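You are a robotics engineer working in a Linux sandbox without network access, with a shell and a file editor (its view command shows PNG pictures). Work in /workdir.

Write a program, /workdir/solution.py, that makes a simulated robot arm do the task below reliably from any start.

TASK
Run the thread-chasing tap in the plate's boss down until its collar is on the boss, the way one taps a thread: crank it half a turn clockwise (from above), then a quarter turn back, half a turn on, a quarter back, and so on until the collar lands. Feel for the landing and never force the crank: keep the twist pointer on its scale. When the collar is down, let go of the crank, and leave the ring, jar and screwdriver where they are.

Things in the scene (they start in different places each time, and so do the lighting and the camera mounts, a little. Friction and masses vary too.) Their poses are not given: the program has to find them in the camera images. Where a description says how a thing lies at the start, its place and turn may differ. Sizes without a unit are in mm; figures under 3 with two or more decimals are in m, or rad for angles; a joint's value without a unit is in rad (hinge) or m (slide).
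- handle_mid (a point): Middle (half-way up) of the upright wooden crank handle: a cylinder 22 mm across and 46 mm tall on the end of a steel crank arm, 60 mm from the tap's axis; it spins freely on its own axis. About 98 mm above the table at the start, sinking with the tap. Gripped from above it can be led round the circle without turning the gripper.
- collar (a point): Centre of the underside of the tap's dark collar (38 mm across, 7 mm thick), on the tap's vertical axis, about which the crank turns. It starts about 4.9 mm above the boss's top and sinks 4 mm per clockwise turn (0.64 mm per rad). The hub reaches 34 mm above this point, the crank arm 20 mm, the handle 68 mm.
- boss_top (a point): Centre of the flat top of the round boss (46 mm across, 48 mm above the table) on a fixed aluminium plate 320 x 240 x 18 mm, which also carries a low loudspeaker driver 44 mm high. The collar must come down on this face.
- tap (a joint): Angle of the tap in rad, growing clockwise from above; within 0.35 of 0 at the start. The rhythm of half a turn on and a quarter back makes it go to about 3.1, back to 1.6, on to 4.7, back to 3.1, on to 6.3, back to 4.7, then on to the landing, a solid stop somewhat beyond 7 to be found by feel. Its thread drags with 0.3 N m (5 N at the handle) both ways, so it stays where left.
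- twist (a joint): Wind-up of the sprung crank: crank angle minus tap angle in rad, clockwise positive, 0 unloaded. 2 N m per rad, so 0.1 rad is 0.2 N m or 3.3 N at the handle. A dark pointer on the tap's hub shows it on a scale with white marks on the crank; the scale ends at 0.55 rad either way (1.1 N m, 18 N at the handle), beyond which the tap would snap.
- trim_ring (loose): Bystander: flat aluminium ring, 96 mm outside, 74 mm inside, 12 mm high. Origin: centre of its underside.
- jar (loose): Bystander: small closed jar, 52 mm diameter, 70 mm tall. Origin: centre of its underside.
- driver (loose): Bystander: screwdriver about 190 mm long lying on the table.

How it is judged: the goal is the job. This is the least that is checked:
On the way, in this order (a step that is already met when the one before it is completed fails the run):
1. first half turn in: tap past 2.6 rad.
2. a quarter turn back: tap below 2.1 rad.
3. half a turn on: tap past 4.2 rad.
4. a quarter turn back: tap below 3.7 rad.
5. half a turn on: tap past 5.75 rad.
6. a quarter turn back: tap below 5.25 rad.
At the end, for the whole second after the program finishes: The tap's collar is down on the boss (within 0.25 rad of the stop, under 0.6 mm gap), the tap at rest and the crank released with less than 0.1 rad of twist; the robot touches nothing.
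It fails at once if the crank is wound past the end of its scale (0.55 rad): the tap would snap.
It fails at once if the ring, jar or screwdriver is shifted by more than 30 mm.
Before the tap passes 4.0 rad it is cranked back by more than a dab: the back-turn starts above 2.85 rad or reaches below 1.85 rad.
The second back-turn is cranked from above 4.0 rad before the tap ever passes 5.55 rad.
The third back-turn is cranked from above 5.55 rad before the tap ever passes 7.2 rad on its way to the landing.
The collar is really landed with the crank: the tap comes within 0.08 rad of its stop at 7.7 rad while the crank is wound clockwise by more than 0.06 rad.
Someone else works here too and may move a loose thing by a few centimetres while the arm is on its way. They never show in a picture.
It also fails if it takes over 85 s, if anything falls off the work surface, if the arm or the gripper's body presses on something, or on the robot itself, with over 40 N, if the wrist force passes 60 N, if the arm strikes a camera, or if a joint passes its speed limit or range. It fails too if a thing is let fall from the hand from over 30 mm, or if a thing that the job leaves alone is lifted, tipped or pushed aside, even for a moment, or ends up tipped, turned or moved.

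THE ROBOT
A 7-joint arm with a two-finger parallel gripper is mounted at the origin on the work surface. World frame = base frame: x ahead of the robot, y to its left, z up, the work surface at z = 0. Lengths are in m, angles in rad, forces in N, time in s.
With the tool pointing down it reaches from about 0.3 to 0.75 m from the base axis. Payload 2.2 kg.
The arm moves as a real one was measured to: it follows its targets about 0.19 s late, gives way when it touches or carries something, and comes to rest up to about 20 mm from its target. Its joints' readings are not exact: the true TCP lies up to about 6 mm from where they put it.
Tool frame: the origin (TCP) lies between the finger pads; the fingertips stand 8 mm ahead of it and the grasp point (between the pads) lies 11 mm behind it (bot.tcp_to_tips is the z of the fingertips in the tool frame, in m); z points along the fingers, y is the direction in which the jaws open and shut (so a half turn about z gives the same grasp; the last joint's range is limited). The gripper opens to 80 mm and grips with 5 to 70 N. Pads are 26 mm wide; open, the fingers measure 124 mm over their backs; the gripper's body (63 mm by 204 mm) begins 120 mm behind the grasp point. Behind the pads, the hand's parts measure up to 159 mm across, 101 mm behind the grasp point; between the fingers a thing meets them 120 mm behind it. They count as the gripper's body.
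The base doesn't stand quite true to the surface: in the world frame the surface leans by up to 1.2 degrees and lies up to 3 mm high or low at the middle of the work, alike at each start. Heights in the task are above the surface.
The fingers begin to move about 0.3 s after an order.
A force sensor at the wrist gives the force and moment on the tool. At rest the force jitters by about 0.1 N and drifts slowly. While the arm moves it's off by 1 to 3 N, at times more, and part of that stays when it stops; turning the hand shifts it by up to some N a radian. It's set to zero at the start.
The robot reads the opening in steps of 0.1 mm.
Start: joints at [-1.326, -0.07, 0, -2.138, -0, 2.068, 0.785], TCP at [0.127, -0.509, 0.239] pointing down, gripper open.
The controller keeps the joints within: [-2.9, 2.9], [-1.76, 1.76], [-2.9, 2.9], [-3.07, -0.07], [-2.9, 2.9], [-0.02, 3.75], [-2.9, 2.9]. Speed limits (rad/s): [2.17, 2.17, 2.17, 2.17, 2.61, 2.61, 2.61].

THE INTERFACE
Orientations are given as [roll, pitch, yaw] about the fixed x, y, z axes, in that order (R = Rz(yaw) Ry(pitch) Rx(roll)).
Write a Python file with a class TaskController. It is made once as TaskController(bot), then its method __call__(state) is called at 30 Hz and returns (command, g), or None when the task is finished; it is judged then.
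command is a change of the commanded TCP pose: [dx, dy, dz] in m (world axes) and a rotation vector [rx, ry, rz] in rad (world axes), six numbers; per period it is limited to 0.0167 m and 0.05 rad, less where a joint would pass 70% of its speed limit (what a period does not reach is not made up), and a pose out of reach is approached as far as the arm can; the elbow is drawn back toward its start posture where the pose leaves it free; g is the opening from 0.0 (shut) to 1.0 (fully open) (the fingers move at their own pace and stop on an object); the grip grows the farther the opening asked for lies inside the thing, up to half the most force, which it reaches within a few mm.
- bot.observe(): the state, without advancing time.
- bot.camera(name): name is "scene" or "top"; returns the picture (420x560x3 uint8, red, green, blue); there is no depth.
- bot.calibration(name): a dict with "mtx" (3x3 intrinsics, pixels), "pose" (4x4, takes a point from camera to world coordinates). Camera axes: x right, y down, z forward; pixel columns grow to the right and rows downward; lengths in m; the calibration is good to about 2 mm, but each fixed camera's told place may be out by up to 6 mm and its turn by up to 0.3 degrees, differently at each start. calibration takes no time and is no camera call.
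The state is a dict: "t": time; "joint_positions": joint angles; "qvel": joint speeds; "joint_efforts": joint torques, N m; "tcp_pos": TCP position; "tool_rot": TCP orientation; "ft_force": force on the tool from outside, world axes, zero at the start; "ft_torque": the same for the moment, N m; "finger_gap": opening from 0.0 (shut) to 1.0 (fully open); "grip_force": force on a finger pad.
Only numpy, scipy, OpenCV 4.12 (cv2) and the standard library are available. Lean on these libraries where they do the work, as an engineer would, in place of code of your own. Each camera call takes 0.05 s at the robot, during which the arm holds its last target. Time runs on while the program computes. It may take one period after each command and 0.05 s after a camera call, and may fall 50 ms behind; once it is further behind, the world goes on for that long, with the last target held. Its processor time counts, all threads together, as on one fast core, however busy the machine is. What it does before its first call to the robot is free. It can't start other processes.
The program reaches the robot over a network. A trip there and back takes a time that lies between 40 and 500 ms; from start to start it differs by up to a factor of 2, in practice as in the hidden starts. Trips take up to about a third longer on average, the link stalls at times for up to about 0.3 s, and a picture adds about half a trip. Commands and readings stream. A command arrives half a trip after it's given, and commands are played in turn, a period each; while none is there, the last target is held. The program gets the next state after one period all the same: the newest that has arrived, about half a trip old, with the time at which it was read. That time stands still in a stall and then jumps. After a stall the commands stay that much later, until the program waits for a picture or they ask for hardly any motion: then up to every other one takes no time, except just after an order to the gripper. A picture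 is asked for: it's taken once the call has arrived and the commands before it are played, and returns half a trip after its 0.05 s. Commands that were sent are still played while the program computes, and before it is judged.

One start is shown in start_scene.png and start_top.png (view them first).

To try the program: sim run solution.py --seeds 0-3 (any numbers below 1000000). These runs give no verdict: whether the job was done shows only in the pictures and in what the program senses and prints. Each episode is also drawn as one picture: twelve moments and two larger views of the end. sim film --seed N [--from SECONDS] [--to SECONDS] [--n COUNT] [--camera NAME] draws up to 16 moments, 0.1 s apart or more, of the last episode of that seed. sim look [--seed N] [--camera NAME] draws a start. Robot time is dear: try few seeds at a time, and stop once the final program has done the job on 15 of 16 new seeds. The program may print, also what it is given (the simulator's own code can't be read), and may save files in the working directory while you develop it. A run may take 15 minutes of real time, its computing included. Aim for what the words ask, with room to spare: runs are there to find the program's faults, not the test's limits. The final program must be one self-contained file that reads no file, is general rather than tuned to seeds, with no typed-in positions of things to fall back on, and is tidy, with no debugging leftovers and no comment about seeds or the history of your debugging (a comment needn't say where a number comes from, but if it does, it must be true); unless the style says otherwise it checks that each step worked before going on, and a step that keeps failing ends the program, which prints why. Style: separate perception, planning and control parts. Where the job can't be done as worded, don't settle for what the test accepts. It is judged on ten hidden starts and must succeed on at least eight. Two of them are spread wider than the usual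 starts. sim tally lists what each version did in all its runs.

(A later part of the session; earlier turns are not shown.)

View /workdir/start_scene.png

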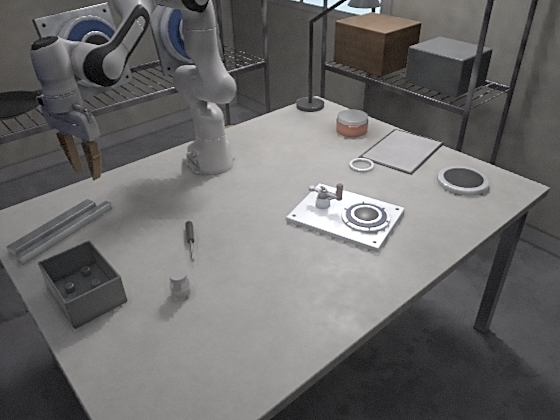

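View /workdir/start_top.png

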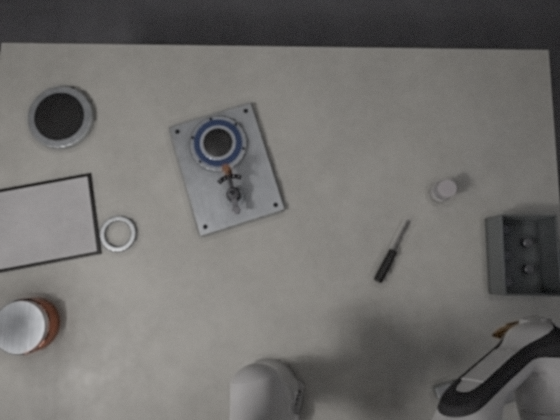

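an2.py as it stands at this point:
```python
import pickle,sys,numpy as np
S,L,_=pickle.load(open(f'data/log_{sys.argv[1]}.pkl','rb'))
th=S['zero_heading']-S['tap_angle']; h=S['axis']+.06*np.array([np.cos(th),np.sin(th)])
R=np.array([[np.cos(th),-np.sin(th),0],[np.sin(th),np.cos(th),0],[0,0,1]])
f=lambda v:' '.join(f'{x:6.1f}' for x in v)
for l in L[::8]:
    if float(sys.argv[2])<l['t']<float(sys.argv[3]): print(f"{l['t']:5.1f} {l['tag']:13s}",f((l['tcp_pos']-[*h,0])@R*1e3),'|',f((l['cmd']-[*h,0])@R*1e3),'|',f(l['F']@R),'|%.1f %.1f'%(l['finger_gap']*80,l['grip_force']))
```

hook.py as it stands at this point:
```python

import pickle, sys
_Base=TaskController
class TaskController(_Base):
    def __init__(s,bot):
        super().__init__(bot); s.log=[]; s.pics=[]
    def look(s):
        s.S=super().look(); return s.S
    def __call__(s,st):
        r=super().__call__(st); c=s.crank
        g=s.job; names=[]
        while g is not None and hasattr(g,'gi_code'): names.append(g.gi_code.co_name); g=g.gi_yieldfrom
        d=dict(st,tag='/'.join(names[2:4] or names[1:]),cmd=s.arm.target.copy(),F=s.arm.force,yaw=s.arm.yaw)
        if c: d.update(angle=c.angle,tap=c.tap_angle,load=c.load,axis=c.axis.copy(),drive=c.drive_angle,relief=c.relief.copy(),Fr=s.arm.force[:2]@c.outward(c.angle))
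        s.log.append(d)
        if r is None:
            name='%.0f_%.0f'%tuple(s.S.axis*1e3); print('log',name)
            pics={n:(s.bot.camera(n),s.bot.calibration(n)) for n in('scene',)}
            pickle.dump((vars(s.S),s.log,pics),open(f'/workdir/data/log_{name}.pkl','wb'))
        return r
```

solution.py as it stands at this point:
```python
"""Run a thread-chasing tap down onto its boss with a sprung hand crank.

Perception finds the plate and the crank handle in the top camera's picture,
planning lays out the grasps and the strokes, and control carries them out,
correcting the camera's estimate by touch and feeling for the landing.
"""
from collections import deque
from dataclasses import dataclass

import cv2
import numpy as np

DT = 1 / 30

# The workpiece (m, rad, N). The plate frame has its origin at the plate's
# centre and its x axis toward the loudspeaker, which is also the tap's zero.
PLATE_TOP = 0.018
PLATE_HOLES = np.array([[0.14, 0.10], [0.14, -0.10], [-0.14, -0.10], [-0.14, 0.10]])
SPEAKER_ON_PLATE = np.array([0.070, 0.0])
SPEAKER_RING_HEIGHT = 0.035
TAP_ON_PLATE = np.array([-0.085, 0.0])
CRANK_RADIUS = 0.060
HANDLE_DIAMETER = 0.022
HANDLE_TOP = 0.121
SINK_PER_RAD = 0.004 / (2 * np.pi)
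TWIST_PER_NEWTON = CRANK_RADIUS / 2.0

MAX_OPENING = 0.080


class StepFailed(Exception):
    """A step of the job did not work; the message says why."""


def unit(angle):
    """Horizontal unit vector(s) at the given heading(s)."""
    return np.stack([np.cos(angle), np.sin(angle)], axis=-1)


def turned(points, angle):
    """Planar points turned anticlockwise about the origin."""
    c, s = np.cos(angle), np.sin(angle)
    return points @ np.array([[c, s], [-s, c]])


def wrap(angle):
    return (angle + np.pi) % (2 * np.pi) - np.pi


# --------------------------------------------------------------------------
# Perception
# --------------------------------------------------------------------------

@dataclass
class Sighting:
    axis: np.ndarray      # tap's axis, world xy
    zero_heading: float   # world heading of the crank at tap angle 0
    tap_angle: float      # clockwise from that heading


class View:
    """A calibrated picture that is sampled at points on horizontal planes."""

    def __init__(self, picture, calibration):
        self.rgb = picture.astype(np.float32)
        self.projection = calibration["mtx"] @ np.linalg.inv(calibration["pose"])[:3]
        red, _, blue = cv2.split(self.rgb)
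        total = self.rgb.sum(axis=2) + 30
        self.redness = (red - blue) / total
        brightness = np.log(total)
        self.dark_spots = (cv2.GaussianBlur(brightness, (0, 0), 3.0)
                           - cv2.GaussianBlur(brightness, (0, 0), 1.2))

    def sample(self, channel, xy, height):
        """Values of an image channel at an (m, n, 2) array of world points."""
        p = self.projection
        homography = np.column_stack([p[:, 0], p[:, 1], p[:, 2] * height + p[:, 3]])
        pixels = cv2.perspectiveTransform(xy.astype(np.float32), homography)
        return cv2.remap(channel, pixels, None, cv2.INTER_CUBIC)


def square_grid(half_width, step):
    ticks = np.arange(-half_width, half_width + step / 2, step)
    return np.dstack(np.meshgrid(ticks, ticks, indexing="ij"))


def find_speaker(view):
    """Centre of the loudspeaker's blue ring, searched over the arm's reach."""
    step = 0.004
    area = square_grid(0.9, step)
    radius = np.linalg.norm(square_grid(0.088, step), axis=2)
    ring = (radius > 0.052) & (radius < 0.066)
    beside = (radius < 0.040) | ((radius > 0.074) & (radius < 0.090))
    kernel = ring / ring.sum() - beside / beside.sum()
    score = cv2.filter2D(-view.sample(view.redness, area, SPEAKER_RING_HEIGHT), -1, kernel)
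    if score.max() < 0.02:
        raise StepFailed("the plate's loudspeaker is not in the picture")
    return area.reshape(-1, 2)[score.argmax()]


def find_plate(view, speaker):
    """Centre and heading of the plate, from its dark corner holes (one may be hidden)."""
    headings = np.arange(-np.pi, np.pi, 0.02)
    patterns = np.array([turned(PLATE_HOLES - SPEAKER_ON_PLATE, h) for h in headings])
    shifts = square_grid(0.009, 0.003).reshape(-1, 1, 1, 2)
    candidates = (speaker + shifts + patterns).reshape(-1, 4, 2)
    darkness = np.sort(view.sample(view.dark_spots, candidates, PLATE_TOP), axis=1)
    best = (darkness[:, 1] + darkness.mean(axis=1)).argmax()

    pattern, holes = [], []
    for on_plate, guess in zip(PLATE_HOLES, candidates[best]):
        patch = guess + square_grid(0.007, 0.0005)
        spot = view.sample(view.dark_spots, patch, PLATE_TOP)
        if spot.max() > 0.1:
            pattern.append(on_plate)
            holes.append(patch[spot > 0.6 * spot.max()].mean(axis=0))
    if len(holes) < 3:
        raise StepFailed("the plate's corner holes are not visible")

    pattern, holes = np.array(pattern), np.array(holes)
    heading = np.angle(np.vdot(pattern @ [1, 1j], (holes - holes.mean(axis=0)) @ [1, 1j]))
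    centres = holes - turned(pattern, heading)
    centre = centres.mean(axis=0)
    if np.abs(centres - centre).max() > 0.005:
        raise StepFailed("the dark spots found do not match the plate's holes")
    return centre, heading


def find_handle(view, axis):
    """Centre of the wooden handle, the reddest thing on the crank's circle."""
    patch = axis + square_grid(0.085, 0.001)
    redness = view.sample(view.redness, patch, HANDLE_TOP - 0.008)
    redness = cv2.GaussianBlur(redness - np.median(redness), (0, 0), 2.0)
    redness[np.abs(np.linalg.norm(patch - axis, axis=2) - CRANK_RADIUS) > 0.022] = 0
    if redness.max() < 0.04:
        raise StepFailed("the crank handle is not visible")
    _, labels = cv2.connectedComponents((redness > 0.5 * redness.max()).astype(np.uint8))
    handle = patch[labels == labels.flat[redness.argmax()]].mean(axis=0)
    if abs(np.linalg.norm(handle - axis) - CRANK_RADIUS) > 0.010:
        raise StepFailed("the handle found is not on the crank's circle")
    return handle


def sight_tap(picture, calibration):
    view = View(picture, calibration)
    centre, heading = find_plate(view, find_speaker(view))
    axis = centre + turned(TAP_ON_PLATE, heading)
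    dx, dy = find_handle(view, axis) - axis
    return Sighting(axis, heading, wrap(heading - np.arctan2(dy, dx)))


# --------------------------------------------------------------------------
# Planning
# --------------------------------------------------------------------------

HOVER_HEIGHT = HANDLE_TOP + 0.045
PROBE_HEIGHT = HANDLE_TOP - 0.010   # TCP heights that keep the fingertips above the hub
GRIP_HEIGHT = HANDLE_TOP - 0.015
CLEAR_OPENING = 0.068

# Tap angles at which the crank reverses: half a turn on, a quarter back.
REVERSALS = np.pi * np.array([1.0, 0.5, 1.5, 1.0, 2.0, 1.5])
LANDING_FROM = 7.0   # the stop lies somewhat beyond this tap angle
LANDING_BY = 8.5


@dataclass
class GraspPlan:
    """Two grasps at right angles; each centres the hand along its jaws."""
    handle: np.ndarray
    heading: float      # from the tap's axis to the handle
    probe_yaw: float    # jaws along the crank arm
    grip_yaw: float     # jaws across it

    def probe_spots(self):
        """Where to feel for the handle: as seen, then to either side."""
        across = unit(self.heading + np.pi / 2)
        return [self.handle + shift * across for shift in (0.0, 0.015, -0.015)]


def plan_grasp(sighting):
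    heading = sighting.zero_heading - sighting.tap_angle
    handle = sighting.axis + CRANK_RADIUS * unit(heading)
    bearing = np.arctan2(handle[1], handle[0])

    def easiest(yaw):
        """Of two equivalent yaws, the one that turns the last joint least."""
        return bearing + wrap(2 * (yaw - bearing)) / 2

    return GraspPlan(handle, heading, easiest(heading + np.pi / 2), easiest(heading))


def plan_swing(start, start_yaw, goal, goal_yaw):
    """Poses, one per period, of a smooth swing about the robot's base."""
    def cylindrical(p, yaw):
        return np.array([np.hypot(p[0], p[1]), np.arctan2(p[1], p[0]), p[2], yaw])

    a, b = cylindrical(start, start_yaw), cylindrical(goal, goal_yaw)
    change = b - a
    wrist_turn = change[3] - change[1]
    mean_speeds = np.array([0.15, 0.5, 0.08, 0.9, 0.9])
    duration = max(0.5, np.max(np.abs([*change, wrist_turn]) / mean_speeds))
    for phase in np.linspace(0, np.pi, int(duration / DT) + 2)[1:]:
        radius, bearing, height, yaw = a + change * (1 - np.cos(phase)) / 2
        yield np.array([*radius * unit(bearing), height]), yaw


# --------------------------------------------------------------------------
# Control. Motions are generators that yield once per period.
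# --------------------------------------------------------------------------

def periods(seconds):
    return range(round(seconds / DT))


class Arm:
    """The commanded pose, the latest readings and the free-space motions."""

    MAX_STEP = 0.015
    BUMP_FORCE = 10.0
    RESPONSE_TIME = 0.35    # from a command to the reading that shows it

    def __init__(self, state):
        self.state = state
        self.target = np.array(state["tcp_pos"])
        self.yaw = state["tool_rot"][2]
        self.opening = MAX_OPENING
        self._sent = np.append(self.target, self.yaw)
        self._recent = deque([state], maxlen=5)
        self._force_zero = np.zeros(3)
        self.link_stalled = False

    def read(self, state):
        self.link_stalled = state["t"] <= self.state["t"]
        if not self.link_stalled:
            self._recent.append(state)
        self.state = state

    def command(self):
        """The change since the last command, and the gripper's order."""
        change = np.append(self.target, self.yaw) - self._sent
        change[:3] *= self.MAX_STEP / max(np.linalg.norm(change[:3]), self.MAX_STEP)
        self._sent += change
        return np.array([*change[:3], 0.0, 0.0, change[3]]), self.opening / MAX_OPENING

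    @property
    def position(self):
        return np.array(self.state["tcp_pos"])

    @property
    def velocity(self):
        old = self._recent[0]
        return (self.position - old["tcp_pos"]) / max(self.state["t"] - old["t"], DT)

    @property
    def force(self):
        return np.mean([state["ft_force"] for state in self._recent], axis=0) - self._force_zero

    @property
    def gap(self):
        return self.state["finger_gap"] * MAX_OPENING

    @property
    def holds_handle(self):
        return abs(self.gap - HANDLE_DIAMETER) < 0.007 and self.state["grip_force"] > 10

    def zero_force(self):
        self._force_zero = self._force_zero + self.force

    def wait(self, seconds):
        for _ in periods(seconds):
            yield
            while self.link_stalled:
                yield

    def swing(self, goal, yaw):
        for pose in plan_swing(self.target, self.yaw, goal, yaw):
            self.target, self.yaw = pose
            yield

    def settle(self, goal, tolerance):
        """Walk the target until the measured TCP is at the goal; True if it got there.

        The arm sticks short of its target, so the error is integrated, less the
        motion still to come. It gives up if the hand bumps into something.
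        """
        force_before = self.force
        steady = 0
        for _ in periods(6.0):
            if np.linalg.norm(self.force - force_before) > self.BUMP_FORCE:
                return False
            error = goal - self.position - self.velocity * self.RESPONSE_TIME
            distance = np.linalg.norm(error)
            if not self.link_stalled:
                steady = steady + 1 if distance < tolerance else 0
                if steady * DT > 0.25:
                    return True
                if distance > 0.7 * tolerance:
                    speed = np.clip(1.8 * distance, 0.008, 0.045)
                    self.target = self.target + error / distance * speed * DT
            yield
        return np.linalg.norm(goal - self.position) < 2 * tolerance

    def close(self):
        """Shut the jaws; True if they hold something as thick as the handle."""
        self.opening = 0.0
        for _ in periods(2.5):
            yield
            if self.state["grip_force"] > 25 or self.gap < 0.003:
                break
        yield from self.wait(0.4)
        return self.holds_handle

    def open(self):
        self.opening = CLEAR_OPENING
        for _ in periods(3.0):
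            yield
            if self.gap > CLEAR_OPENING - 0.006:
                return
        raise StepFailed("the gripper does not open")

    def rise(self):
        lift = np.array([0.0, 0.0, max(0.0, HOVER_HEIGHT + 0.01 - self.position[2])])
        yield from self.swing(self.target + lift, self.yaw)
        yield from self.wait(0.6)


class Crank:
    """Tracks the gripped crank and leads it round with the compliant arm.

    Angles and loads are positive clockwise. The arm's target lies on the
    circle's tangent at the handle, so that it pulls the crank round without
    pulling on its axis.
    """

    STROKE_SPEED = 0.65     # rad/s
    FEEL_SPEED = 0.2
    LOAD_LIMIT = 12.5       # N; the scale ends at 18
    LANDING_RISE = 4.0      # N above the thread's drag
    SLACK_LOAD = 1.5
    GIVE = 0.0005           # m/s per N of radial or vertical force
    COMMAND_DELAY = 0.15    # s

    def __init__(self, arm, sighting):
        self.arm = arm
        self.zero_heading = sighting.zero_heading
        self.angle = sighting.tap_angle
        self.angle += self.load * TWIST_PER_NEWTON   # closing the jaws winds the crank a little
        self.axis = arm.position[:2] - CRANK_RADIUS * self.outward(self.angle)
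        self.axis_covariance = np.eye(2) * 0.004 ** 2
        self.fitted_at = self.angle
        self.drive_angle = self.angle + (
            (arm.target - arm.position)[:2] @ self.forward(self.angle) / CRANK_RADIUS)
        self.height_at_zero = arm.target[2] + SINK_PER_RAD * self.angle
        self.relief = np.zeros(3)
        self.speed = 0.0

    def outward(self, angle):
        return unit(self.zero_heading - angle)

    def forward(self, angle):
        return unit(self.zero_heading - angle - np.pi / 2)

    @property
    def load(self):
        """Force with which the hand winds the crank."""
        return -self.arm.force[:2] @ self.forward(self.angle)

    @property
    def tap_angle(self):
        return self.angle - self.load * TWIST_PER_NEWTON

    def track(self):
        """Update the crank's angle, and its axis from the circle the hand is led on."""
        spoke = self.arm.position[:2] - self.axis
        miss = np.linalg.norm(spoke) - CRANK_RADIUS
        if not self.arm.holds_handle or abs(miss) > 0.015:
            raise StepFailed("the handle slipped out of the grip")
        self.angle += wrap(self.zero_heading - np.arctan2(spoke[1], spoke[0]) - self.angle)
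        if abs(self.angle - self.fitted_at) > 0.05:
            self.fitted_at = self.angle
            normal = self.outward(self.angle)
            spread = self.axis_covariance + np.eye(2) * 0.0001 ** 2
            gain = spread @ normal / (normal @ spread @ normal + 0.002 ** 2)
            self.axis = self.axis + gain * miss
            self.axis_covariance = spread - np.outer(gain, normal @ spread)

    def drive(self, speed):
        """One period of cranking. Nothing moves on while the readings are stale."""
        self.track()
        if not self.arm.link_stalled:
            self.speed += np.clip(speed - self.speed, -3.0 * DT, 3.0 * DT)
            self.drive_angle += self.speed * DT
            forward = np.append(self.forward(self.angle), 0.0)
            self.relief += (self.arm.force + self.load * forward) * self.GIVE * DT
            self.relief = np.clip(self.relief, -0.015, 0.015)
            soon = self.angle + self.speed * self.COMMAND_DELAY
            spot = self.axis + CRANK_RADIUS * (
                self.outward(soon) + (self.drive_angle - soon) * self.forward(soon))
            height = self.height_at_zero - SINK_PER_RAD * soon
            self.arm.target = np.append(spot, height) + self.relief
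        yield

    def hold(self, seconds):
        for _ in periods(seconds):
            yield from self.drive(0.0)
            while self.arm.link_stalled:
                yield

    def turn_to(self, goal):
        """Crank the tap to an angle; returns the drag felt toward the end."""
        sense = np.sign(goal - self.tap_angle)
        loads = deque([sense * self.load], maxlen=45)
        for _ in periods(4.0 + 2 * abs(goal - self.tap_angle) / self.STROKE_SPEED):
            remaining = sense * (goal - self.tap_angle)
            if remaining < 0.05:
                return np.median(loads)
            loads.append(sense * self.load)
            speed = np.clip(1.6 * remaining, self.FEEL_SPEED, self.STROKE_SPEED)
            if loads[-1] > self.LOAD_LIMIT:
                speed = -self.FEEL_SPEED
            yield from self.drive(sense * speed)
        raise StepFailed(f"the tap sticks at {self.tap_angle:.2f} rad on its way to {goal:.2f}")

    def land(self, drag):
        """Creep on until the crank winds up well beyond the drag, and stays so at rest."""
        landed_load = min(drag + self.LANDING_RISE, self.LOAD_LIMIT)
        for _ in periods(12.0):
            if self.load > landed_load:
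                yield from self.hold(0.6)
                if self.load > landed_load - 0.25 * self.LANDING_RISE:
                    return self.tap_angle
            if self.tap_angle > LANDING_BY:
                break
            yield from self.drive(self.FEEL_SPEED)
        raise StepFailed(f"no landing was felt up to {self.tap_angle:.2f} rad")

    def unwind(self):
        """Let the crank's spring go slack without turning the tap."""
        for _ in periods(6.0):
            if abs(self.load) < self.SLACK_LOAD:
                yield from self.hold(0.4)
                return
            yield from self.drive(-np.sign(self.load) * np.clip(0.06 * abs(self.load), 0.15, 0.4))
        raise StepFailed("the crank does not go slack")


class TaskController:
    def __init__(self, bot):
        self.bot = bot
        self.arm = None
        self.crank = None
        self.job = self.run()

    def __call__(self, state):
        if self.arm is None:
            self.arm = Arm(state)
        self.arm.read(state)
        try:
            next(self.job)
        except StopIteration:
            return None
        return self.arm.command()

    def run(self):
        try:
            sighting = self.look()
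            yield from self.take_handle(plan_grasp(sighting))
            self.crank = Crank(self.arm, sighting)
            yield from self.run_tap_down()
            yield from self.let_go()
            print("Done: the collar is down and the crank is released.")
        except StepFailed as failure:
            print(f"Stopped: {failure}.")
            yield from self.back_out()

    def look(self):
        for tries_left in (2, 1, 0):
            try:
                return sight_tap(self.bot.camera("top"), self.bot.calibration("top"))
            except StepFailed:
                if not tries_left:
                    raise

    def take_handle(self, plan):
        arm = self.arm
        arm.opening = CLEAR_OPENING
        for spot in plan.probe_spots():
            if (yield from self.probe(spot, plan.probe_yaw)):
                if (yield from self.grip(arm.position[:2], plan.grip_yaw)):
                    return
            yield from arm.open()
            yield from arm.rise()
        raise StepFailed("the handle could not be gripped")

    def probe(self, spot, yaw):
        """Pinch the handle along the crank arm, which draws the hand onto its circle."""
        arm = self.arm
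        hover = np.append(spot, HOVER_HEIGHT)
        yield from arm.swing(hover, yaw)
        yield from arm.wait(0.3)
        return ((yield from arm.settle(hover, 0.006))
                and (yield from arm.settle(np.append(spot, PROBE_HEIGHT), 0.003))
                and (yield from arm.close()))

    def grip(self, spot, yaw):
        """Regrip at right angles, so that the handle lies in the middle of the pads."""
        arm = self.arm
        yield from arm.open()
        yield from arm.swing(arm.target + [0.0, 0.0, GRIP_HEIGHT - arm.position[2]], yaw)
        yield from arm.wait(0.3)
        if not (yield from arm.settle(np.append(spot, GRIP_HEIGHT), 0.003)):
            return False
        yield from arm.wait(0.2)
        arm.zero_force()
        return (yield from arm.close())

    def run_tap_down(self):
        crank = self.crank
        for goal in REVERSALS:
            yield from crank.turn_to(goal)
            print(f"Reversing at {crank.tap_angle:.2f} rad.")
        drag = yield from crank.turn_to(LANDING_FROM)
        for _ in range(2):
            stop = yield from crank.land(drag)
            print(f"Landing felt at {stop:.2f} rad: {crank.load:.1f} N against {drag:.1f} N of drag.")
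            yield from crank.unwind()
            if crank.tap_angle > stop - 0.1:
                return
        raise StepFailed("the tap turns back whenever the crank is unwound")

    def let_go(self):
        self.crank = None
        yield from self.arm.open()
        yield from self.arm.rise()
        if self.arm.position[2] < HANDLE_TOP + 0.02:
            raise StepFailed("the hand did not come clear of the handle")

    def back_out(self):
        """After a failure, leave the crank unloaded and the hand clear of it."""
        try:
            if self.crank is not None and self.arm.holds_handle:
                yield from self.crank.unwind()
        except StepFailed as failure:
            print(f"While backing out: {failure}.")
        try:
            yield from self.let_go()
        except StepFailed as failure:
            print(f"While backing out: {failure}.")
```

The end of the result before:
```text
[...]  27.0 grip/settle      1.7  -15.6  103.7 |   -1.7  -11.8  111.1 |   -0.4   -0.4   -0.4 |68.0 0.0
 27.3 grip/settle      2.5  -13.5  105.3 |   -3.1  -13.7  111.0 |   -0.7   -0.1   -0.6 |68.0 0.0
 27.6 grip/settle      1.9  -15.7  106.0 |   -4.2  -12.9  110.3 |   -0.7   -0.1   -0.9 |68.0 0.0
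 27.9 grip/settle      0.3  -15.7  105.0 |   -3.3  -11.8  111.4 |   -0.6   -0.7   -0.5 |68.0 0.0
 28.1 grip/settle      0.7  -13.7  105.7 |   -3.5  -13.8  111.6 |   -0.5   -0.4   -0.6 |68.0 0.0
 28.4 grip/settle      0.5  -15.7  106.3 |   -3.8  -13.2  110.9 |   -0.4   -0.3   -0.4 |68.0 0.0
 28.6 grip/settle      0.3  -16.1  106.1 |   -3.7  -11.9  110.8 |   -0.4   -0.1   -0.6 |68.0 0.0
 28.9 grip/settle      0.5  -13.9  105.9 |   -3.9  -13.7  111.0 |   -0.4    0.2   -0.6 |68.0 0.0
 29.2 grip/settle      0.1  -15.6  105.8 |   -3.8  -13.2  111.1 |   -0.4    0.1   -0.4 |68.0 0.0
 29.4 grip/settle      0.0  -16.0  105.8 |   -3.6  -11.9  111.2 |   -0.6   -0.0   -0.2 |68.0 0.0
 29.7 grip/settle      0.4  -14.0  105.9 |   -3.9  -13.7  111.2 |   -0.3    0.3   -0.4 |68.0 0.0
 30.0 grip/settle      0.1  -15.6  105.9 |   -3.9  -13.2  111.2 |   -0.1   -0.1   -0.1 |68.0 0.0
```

```bash
cd /workdir; python3 - <<'E'
s=open('solution.py').read()
def rep(a,b):
    global s
    assert s.count(a)==1,a
    s=s.replace(a,b)
def between(a,b,new):
    global s
    i=s.index(a); j=s.index(b,i); s=s[:i]+new+s[j:]
rep('''    RESPONSE_TIME = 0.35    # from a command to the reading that shows it
''','''    DESCENT_SPEED = 0.05
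''')
between('''    @property
    def velocity''','''    @property
    def force''','')
rep('self._recent = deque([state], maxlen=5)','self._forces = deque([state["ft_force"]], maxlen=5)')
rep('self._recent.append(state)','self._forces.append(state["ft_force"])')
rep('np.mean([state["ft_force"] for state in self._recent], axis=0)','np.mean(self._forces, axis=0)')
rep("self._force_zero = self._force_zero + self.force","self._force_zero = np.mean(self._forces, axis=0)")
between('    def settle(','    def close(','''    def descend(self, height):
        """Go straight down to a height; False if the hand bumps into something."""
        force_before = self.force
        floor = self.target[2] - (self.position[2] - height)
        for _ in periods((self.position[2] - height) / self.DESCENT_SPEED + 0.4):
            self.target[2] = max(floor, self.target[2] - self.DESCENT_SPEED * DT)
            yield from self.wait(DT)
            if np.linalg.norm(self.force - force_before) > self.BUMP_FORCE:
                return False
        return True

    def settle(self, goal, tolerance):
        """Walk the target until the measured TCP is at the goal; True if it got there.

        The arm sticks short of its target, so the error is integrated. The
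        motion is given up if the hand bumps into something.
        """
        force_before = self.force
        time_on_goal = 0.0
        for _ in periods(4.0):
            if np.linalg.norm(self.force - force_before) > self.BUMP_FORCE:
                return False
            error = goal - self.position
            distance = np.linalg.norm(error)
            time_on_goal = time_on_goal + DT if distance < tolerance else 0.0
            if time_on_goal > 0.25:
                return True
            if distance > 0.8 * tolerance:
                speed = np.clip(1.3 * distance, 0.007, 0.025)
                self.target = self.target + error / distance * speed * DT
            yield from self.wait(DT)
        return np.linalg.norm(goal - self.position) < 2 * tolerance

''')
between('    def take_handle(','    def grip(','''    def take_handle(self, plan):
        arm = self.arm
        arm.opening = CLEAR_OPENING
        for _ in range(2):
            if ((yield from self.straddle(plan))
                    and (yield from self.probe(plan))
                    and (yield from self.grip(arm.position[:2], plan.grip_yaw))):
                return
            yield from arm.open()
            yield from arm.rise()
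        raise StepFailed("the handle could not be gripped")

    def straddle(self, plan):
        """Bring the open jaws down on either side of the handle."""
        arm = self.arm
        hover = np.append(plan.handle, HOVER_HEIGHT)
        yield from arm.swing(hover, plan.probe_yaw)
        yield from arm.wait(0.4)
        return (yield from arm.settle(hover, 0.007)) and (yield from arm.descend(PROBE_HEIGHT))

    def probe(self, plan):
        """Pinch the handle along the crank arm, which draws the hand onto its circle."""
        arm = self.arm
        for spot in plan.probe_spots():
            if not (yield from arm.settle(np.append(spot, PROBE_HEIGHT), 0.004)):
                return False
            if (yield from arm.close()):
                return True
            yield from arm.open()
        return False

''')
rep("GRIP_HEIGHT), 0.003))","GRIP_HEIGHT), 0.0035))")
open('solution.py','w').write(s)
E
cat solution.py hook.py > dev.py
sed 's/s.S=super().look(); return s.S/s.S=super().look(); s.S.axis=s.S.axis+0.019*unit(s.S.zero_heading-s.S.tap_angle+np.pi\/2); return s.S/' dev.py > inject.py; sim run inject.py --seeds 3 | grep -v Rever; sim run dev.py --seeds 7-8 | grep -v Rever; N=$(ls -t data/log_* | head -3 | sed 's/.*log_//;s/.pkl//'); python3 an.py $N; python3 an2.py 447_84 3 15;  python3 an2.py 624_-97 3 24
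```

```text
seed 3: ran (69.17 s, 0.09 s of it while the program computed)
  peaks (forces smoothed over 0.04 s; joint_speed as a share of its limit): {'wrist_N': 10.16, 'joint_speed': 0.5}
  printed:
    Landing felt at 7.73 rad: 10.0 N against 4.9 N of drag.
    Done: the collar is down and the crank is released.
    log 624_-97
seed 3 drawn, picture: /workdir/pics/film_21_3.png
1 run
seed 7: ran (62.75 s, 0.11 s of it while the program computed)
  peaks (forces smoothed over 0.04 s; joint_speed as a share of its limit): {'wrist_N': 11.01, 'joint_speed': 0.52}
  printed:
    Landing felt at 7.75 rad: 10.4 N against 4.9 N of drag.
    Done: the collar is down and the crank is released.
    log 473_121
seed 8: ran (65.49 s, 0.08 s of it while the program computed)
  peaks (forces smoothed over 0.04 s; joint_speed as a share of its limit): {'wrist_N': 11.59, 'joint_speed': 0.53}
  printed:
    Landing felt at 7.75 rad: 10.6 N against 5.2 N of drag.
    Done: the collar is down and the crank is released.
    log 447_84
seed 7 drawn, picture: /workdir/pics/film_23_7.png
seed 8 drawn, picture: /workdir/pics/film_23_8.png
2 run
== data/log_447_84.pkl {'axis': array([0.44697694, 0.08384246]), 'zero_heading': np.float64(0.4014967026585829), 'tap_angle': np.float64(0.06725703857763232)}
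0.0 straddle/swing | 3.2 straddle/wait | 3.6 straddle/settle | 3.8 straddle/descend | 5.4 probe/settle | 7.1 probe/close | 8.7 grip/open | 9.8 grip/swing | 11.6 grip/wait | 11.9 grip/settle | 13.0 grip/wait | 13.2 grip/close | 14.8 turn_to/drive | 53.3 land/drive | 58.2 land/hold | 58.8 unwind/drive | 61.0 unwind/hold | 61.4 open | 62.3 rise/swing | 63.3 rise/wait | 63.9 
axis-cam [3.1 1.1] axis moved [-0.2  0.9] maxload 10.7 min -5.9 Fr 6.0 Fz 6.7 miss 1.2 gap 18.9..18.9 max crank 8.07 end crank 7.75 load 0.9 z 104.8 101.0
== data/log_473_121.pkl {'axis': array([0.47317658, 0.12065201]), 'zero_heading': np.float64(-0.3809303100825061), 'tap_angle': np.float64(0.10154367161277378)}
0.0 straddle/swing | 3.2 straddle/wait | 3.6 straddle/settle | 3.8 straddle/descend | 5.4 probe/settle | 5.6 probe/close | 6.9 grip/open | 7.8 grip/swing | 9.6 grip/wait | 9.9 grip/settle | 10.1 grip/wait | 10.3 grip/close | 11.9 turn_to/drive | 50.7 land/drive | 55.2 land/hold | 55.8 unwind/drive | 58.1 unwind/hold | 58.5 open | 59.4 rise/swing | 60.4 rise/wait | 61.1 
axis-cam [5.2 0.3] axis moved [0.9 0.2] maxload 10.5 min -6.0 Fr 5.8 Fz 6.3 miss 1.5 gap 18.7..18.7 max crank 8.07 end crank 7.73 load 0.0 z 107.8 103.7
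== data/log_624_-97.pkl {'axis': array([ 0.62352857, -0.09659283]), 'zero_heading': np.float64(0.11715909733841041), 'tap_angle': np.float64(0.113473548316676)}
0.0 straddle/swing | 2.5 straddle/wait | 2.9 straddle/settle | 3.1 straddle/descend | 4.6 probe/settle | 5.3 probe/close | 6.8 probe/open | 7.8 probe/settle | 9.0 probe/close | 10.5 probe/open | 11.5 probe/settle | 13.3 probe/close | 14.6 grip/open | 15.5 grip/swing | 17.2 grip/wait | 17.6 grip/settle | 17.8 grip/wait | 18.0 grip/close | 19.3 turn_to/drive | 56.6 land/drive | 61.7 land/hold | 62.3 unwind/drive | 64.7 unwind/hold | 65.1 open | 66.0 rise/swing | 67.0 rise/wait | 67.6 
axis-cam [  1.5 -18.7] axis moved [-0.3  2.5] maxload 10.0 min -5.9 Fr 4.7 Fz 4.4 miss 1.3 gap 18.9..18.9 max crank 8.03 end crank 7.74 load 0.5 z 106.0 102.2
  3.1 straddle/swing  -17.8  -76.6  175.8 |   -0.2   -2.0  166.2 |   -0.1   -0.1   -0.3 |68.0 0.0
  3.3 straddle/wait   -7.7  -24.3  171.5 |   -0.0   -0.0  166.0 |    0.9    0.9   -0.4 |68.0 0.0
  3.6 straddle/settle   -4.8   -0.4  169.3 |    0.2    0.0  165.9 |    0.1    0.9   -0.3 |68.0 0.0
  3.9 straddle/descend   -4.9   -0.4  169.0 |    1.4   -0.2  161.7 |    0.7   -0.1   -0.1 |68.0 0.0
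  4.1 straddle/descend   -4.8   -1.0  168.4 |    1.4   -0.2  148.4 |    0.3    0.2   -0.1 |68.0 0.0
  4.4 straddle/descend   -3.4   -0.1  165.3 |    1.4   -0.2  135.0 |    0.5    0.3    0.1 |68.0 0.0
  4.7 straddle/descend   -2.8    1.3  151.4 |    1.4   -0.2  121.7 |    0.4    0.3    0.5 |68.0 0.0
  4.9 straddle/descend   -2.6    1.5  137.2 |    1.4   -0.2  108.4 |    0.7    0.4    0.3 |68.0 0.0
  5.2 straddle/descend   -2.5    1.6  124.4 |    1.4   -0.2  107.0 |    0.1    0.1   -0.1 |68.0 0.0
  5.5 probe/settle    -2.5    1.6  111.4 |    1.7   -0.4  106.7 |   -0.1   -0.1   -0.3 |68.0 0.0
  5.7 probe/settle    -2.6    1.6  107.7 |    2.7   -1.0  107.8 |    0.3    0.1   -0.4 |68.0 0.0
  6.0 probe/settle    -2.5    1.3  107.5 |    3.8   -1.6  109.2 |    0.3    0.0   -0.0 |68.0 0.0
  6.3 probe/settle    -2.7    0.5  107.3 |    4.9   -2.0  110.7 |    0.3   -0.2   -0.0 |68.0 0.0
  6.5 probe/settle    -2.8   -0.2  107.2 |    6.0   -2.0  112.2 |    0.4   -0.2   -0.0 |68.0 0.0
  6.8 probe/settle    -2.6   -0.6  107.3 |    7.1   -1.8  113.7 |    0.3   -0.2   -0.2 |68.0 0.0
  7.1 probe/settle    -0.9   -0.9  108.5 |    7.8   -1.5  114.9 |    0.6    0.1   -0.1 |68.0 0.0
  7.3 probe/close      1.0   -1.1  109.9 |    7.8   -1.5  114.9 |    0.3   -0.0   -0.4 |68.0 0.0
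  7.6 probe/close      2.2   -1.1  110.8 |    7.8   -1.5  114.9 |    0.3    0.1    0.4 |68.0 0.0
  7.9 probe/close      2.2   -1.3  110.8 |    7.8   -1.5  114.9 |    0.3    0.2    0.4 |59.6 0.0
  8.1 probe/close      2.2   -1.5  110.8 |    7.8   -1.5  114.9 |    0.2    0.1    0.3 |33.4 0.0
  8.4 probe/close      2.5   -1.5  110.9 |    7.8   -1.5  114.9 |    1.2   -0.1   -1.4 |18.6 35.0
  8.7 probe/close      2.4   -1.6  110.9 |    7.8   -1.5  114.9 |    1.1    0.0   -1.3 |18.6 35.0
  8.9 grip/open        2.4   -1.6  110.9 |    7.8   -1.5  114.9 |    1.3    0.2   -1.0 |18.6 35.0
  9.2 grip/open        2.4   -1.7  110.9 |    7.8   -1.5  114.9 |    1.3   -0.1   -1.0 |18.6 35.0
  9.5 grip/open        2.5   -1.9  110.9 |    7.8   -1.5  114.9 |    0.7    0.1   -0.2 |29.3 0.0
  9.7 grip/open        2.4   -2.3  110.9 |    7.8   -1.5  114.9 |    0.2    0.3    0.0 |56.4 0.0
 10.0 grip/swing       2.4   -2.3  110.9 |    7.8   -1.5  114.7 |    0.3    0.2    0.1 |67.9 0.0
 10.3 grip/swing       2.4   -2.3  110.9 |    7.8   -1.5  114.0 |    0.2    0.3    0.1 |68.0 0.0
 10.5 grip/swing       2.6   -0.7  110.9 |    7.8   -1.5  112.9 |    0.3    0.5   -0.1 |68.0 0.0
 10.8 grip/swing       2.6   -0.7  110.9 |    7.8   -1.5  111.8 |    0.5   -0.2    0.0 |68.0 0.0
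 11.1 grip/swing       2.6   -0.7  110.9 |    7.8   -1.5  110.8 |    0.5    0.1   -0.6 |68.0 0.0
 11.3 grip/swing       2.6   -0.7  110.9 |    7.8   -1.5  110.1 |    1.5   -0.3    0.3 |68.0 0.0
 11.6 grip/wait        2.6   -0.8  110.9 |    7.8   -1.5  110.0 |    2.7   -0.5    0.1 |68.0 0.0
 11.9 grip/settle      2.7   -0.6  110.9 |    7.8   -1.6  109.8 |    2.3   -0.3    0.4 |68.0 0.0
 12.1 grip/settle      2.7   -0.5  110.9 |    7.7   -2.0  107.9 |    2.4   -0.1   -0.2 |68.0 0.0
 12.4 grip/settle      2.7   -0.5  110.9 |    7.6   -2.4  106.1 |    2.4   -0.1    0.0 |68.0 0.0
 12.7 grip/settle      2.6   -0.5  110.0 |    7.5   -2.8  104.3 |    2.4   -0.2   -0.0 |68.0 0.0
 12.9 grip/settle      2.9   -0.5  108.1 |    7.4   -3.3  103.0 |    2.8   -0.2   -0.1 |68.0 0.0
 13.2 grip/wait        3.1   -0.9  106.3 |    7.4   -3.3  103.0 |    2.7    0.0   -0.4 |68.0 0.0
 13.5 grip/close       3.1   -2.1  104.9 |    7.4   -3.3  103.0 |   -0.1   -0.2    0.2 |68.0 0.0
 13.7 grip/close       3.0   -2.5  104.8 |    7.4   -3.3  103.0 |   -0.1   -0.1    0.4 |68.0 0.0
 14.0 grip/close       3.0   -2.5  104.8 |    7.4   -3.3  103.0 |   -0.1    0.0    0.3 |56.4 0.0
 14.3 grip/close       3.0   -2.6  104.8 |    7.4   -3.3  103.0 |   -0.0    0.1    0.3 |30.9 0.0
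 14.5 grip/close       3.2   -1.5  104.8 |    7.4   -3.3  103.0 |   -0.1    0.6    0.3 |18.9 35.0
 14.8 grip/close       3.1   -1.8  104.8 |    7.4   -3.3  103.0 |   -0.1    0.5    0.4 |18.9 35.0
  3.0 straddle/settle   -1.7   -2.7  162.5 |    0.0    0.0  166.0 |   -0.1   -0.5   -0.7 |68.0 0.0
  3.3 straddle/descend   -1.5   -3.1  162.0 |    0.0    0.0  156.0 |    0.1   -0.4   -0.4 |68.0 0.0
  3.6 straddle/descend   -3.0   -2.7  156.3 |    0.0    0.0  142.7 |   -0.3   -0.1    0.1 |68.0 0.0
  3.9 straddle/descend   -6.4   -2.4  143.2 |    0.0    0.0  129.3 |    0.2   -0.1   -0.1 |68.0 0.0
  4.1 straddle/descend   -5.0   -2.3  130.7 |    0.0    0.0  116.0 |    0.1   -0.5   -0.1 |68.0 0.0
  4.4 straddle/descend   -3.6   -2.3  117.6 |    0.0    0.0  114.6 |    0.1   -0.5   -0.5 |68.0 0.0
  4.6 probe/settle    -3.5   -2.1  113.4 |    0.5    0.3  114.3 |   -0.3   -0.1   -0.4 |68.0 0.0
  4.9 probe/settle    -3.4   -1.7  113.1 |    1.9    1.1  113.4 |   -0.3    0.0   -0.3 |68.0 0.0
  5.2 probe/settle    -3.2   -0.7  112.8 |    3.5    1.6  112.5 |    0.0   -0.3   -0.5 |68.0 0.0
  5.4 probe/close     -3.0    0.0  112.6 |    3.9    1.7  112.2 |    0.1   -0.1   -0.5 |68.0 0.0
  5.7 probe/close     -3.0    0.2  112.2 |    3.9    1.7  112.2 |    0.3   -0.1   -0.5 |65.3 0.0
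  6.0 probe/close     -3.0    0.1  112.0 |    3.9    1.7  112.2 |    0.3   -0.1   -0.5 |39.2 0.0
  6.2 probe/close     -2.4    0.6  112.0 |    3.9    1.7  112.2 |    0.4    0.1   -0.5 |13.5 0.5
  6.5 probe/close     -2.0    2.3  111.8 |    3.9    1.7  112.2 |    0.2    0.5   -0.3 |0.4 0.3
  6.8 probe/open      -2.1    2.1  111.7 |    3.9    1.7  112.2 |    0.1    0.6    0.3 |0.4 0.3
  7.0 probe/open      -2.2    2.1  111.6 |    3.9    1.7  112.2 |   -0.0    0.6    0.3 |0.4 0.3
  7.3 probe/open      -2.2    1.8  111.6 |    3.9    1.7  112.2 |   -0.1    0.3    0.0 |12.8 0.1
  7.6 probe/open      -2.5    0.0  111.5 |    3.9    1.7  112.2 |   -0.1   -0.4   -0.5 |39.2 0.0
  7.8 probe/settle    -2.5    0.1  111.5 |    4.1    3.0  112.2 |    0.0   -0.4   -0.4 |65.1 0.0
  8.1 probe/settle    -2.5    0.5  111.4 |    4.9    8.1  112.0 |    0.1   -0.5   -0.4 |68.0 0.0
  8.4 probe/settle    -1.9    4.8  111.4 |    5.7   12.4  111.9 |    0.0   -0.5   -0.3 |68.0 0.0
  8.7 probe/settle    -1.2   10.0  111.4 |    6.2   14.9  111.7 |    0.3   -0.1   -0.6 |68.0 0.0
  8.9 probe/settle    -0.9   12.7  111.4 |    6.5   16.0  111.6 |   -0.1   -0.1   -0.6 |68.0 0.0
  9.2 probe/close     -0.7   14.2  111.4 |    6.5   16.0  111.6 |    0.1   -0.0   -0.5 |68.0 0.0
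  9.4 probe/close     -0.7   14.2  111.3 |    6.5   16.0  111.6 |   -0.3   -0.2   -0.5 |66.9 0.0
  9.7 probe/close     -0.7   14.1  111.3 |    6.5   16.0  111.6 |   -0.2   -0.2   -0.4 |41.6 0.0
 10.0 probe/close     -0.7   14.1  111.3 |    6.5   16.0  111.6 |   -0.1   -0.3   -0.3 |15.2 0.0
 10.2 probe/close     -0.7   14.1  111.3 |    6.5   16.0  111.6 |   -0.1   -0.2   -0.4 |0.4 0.0
 10.5 probe/open      -0.7   14.1  111.3 |    6.5   16.0  111.6 |   -0.2   -0.3   -0.4 |0.4 0.0
 10.8 probe/open      -0.7   14.2  111.3 |    6.5   16.0  111.6 |   -0.2   -0.2   -0.4 |0.4 0.0
 11.0 probe/open      -0.8   14.2  111.3 |    6.5   16.0  111.6 |   -0.2   -0.2   -0.3 |12.8 0.0
 11.3 probe/open      -0.8   14.2  111.3 |    6.5   16.0  111.6 |   -0.2   -0.2   -0.5 |39.2 0.0
 11.6 probe/settle    -0.8   14.2  111.3 |    6.6   14.3  111.6 |   -0.3   -0.2   -0.5 |65.6 0.0
 11.8 probe/settle    -0.9   13.0  111.3 |    6.8    7.6  111.6 |   -0.3   -0.0   -0.7 |68.0 0.0
 12.1 probe/settle    -1.7    7.1  111.1 |    7.1    1.0  111.5 |    0.1   -0.1   -0.5 |68.0 0.0
 12.4 probe/settle    -2.6    1.6  110.7 |    7.9   -5.4  111.5 |   -0.1   -0.2   -0.2 |68.0 0.0
 12.7 probe/settle    -2.3   -4.6  110.7 |    8.8  -10.0  111.6 |    0.1   -0.1   -0.6 |68.0 0.0
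 12.9 probe/settle    -0.9   -9.4  110.6 |    9.3  -12.6  111.7 |   -0.1   -0.2   -0.5 |68.0 0.0
 13.2 probe/settle     0.3  -11.9  110.5 |    9.3  -14.2  111.9 |   -0.0   -0.2   -0.6 |68.0 0.0
 13.4 probe/close      0.8  -13.3  110.6 |    9.3  -14.2  111.9 |   -0.1   -0.3   -0.5 |68.0 0.0
 13.7 probe/close      0.9  -13.7  110.6 |    9.3  -14.2  111.9 |    0.1   -0.0   -0.7 |66.5 0.0
 14.0 probe/close      0.9  -13.7  110.6 |    9.3  -14.2  111.9 |    0.0    0.0   -0.6 |41.6 0.0
 14.2 probe/close      0.8  -13.7  110.5 |    9.3  -14.2  111.9 |   -0.9    0.1   -0.2 |18.7 35.0
 14.5 probe/close      0.8  -13.9  110.5 |    9.3  -14.2  111.9 |   -1.5    0.0    0.8 |18.7 35.0
 14.8 grip/open        0.8  -13.9  110.5 |    9.3  -14.2  111.9 |   -1.6    0.0    0.7 |18.7 35.0
 15.0 grip/open        0.8  -13.9  110.5 |    9.3  -14.2  111.9 |   -1.5   -0.1    0.5 |21.5 0.7
 15.3 grip/open        0.9  -13.9  110.6 |    9.3  -14.2  111.9 |   -0.0   -0.2   -0.5 |47.4 0.0
 15.6 grip/swing       0.9  -13.9  110.6 |    9.3  -14.2  111.9 |    0.0   -0.2   -0.6 |67.5 0.0
 15.8 grip/swing       0.9  -13.9  110.6 |    9.3  -14.2  111.4 |    0.2   -0.3   -0.6 |68.0 0.0
 16.1 grip/swing       0.8  -13.8  110.2 |    9.3  -14.2  110.5 |   -0.4   -0.7   -1.3 |68.0 0.0
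 16.4 grip/swing       0.9  -12.2  109.4 |    9.3  -14.2  109.4 |    0.1   -0.6   -0.1 |68.0 0.0
 16.6 grip/swing       0.8  -12.4  108.5 |    9.3  -14.2  108.4 |   -0.6   -0.4    0.1 |68.0 0.0
 16.9 grip/swing       1.0  -12.5  107.8 |    9.3  -14.2  107.7 |   -0.0    0.7   -0.9 |68.0 0.0
 17.2 grip/swing       1.1  -12.5  107.2 |    9.3  -14.2  107.4 |   -0.1    0.5   -0.3 |68.0 0.0
 17.4 grip/wait        1.2  -12.4  107.0 |    9.3  -14.2  107.4 |   -0.7   -0.2   -0.6 |68.0 0.0
 17.7 grip/settle      1.3  -12.4  107.0 |    9.3  -14.2  107.4 |   -0.5   -0.1   -0.4 |68.0 0.0
 18.0 grip/close       1.2  -14.1  106.8 |    9.3  -14.2  107.4 |    0.0    0.0    0.0 |68.0 0.0
 18.2 grip/close       1.3  -15.1  106.4 |    9.3  -14.2  107.4 |    0.2   -0.7    0.1 |68.0 0.0
 18.5 grip/close       1.5  -15.0  106.2 |    9.3  -14.2  107.4 |    0.4   -0.6    0.2 |56.4 0.0
 18.8 grip/close       1.6  -15.2  106.0 |    9.3  -14.2  107.4 |    0.3   -0.7    0.0 |30.0 0.4
 19.0 grip/close       1.5  -18.9  106.0 |    9.3  -14.2  107.4 |    0.1   -1.4    0.0 |18.9 35.0
 19.3 turn_to/drive    1.7  -18.5  106.0 |    1.6  -14.7  107.4 |   -0.5   -1.5    0.3 |18.9 35.0
 19.6 turn_to/drive    1.7  -19.0  105.9 |    1.7  -22.6  107.4 |   -0.4   -1.3    1.1 |18.9 35.0
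 19.9 turn_to/drive    1.5  -22.9  105.8 |    0.5  -33.0  107.6 |    0.2    0.2    2.4 |18.9 35.0
 20.1 turn_to/drive    1.0  -26.9  105.9 |   -1.8  -43.1  107.9 |    0.0    2.5    2.5 |18.9 35.0
 20.4 turn_to/drive    0.3  -30.9  105.9 |   -5.2  -53.0  108.2 |    0.2    4.0    2.0 |18.9 35.0
 20.6 turn_to/drive   -1.0  -37.3  105.8 |  -10.7  -62.0  108.4 |    0.5    4.9    2.1 |18.9 35.0
 20.9 turn_to/drive   -4.0  -45.9  105.7 |  -18.3  -70.1  108.5 |   -1.1    5.6    2.6 |18.9 35.0
 21.2 turn_to/drive   -9.3  -54.5  105.7 |  -27.7  -75.9  108.7 |    0.4    5.5    1.6 |18.9 35.0
 21.4 turn_to/drive  -15.4  -61.5  105.8 |  -37.8  -80.1  108.8 |    1.6    5.4    1.2 |18.9 35.0
 21.7 turn_to/drive  -22.8  -67.7  105.9 |  -48.6  -82.5  108.8 |    2.6    4.5    1.3 |18.9 35.0
 22.0 turn_to/drive  -30.9  -72.5  106.0 |  -59.6  -83.2  108.9 |    3.8    3.8    0.7 |18.9 35.0
 22.2 turn_to/drive  -40.3  -76.2  106.1 |  -70.7  -81.9  108.8 |    4.2    2.3    0.2 |18.9 35.0
 22.5 turn_to/drive  -50.1  -78.3  106.1 |  -81.5  -78.8  108.7 |    4.6    1.5    0.4 |18.9 35.0
 22.8 turn_to/drive  -60.0  -78.7  106.1 |  -91.6  -74.1  108.7 |    5.6   -0.0    0.3 |18.9 35.0
 23.1 turn_to/drive  -70.8  -77.3  106.1 | -100.7  -67.4  108.5 |    5.4   -1.5   -0.1 |18.9 35.0
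 23.3 turn_to/drive  -81.3  -74.4  105.9 | -108.5  -59.4  108.4 |    5.3   -2.0   -0.3 |18.9 35.0
 23.6 turn_to/drive  -90.3  -69.7  105.8 | -115.0  -50.4  108.2 |    4.8   -2.4   -0.7 |18.9 35.0
 23.9 turn_to/drive  -99.0  -63.0  105.7 | -119.7  -40.2  108.0 |    3.9   -3.3   -0.4 |18.9 35.0
```

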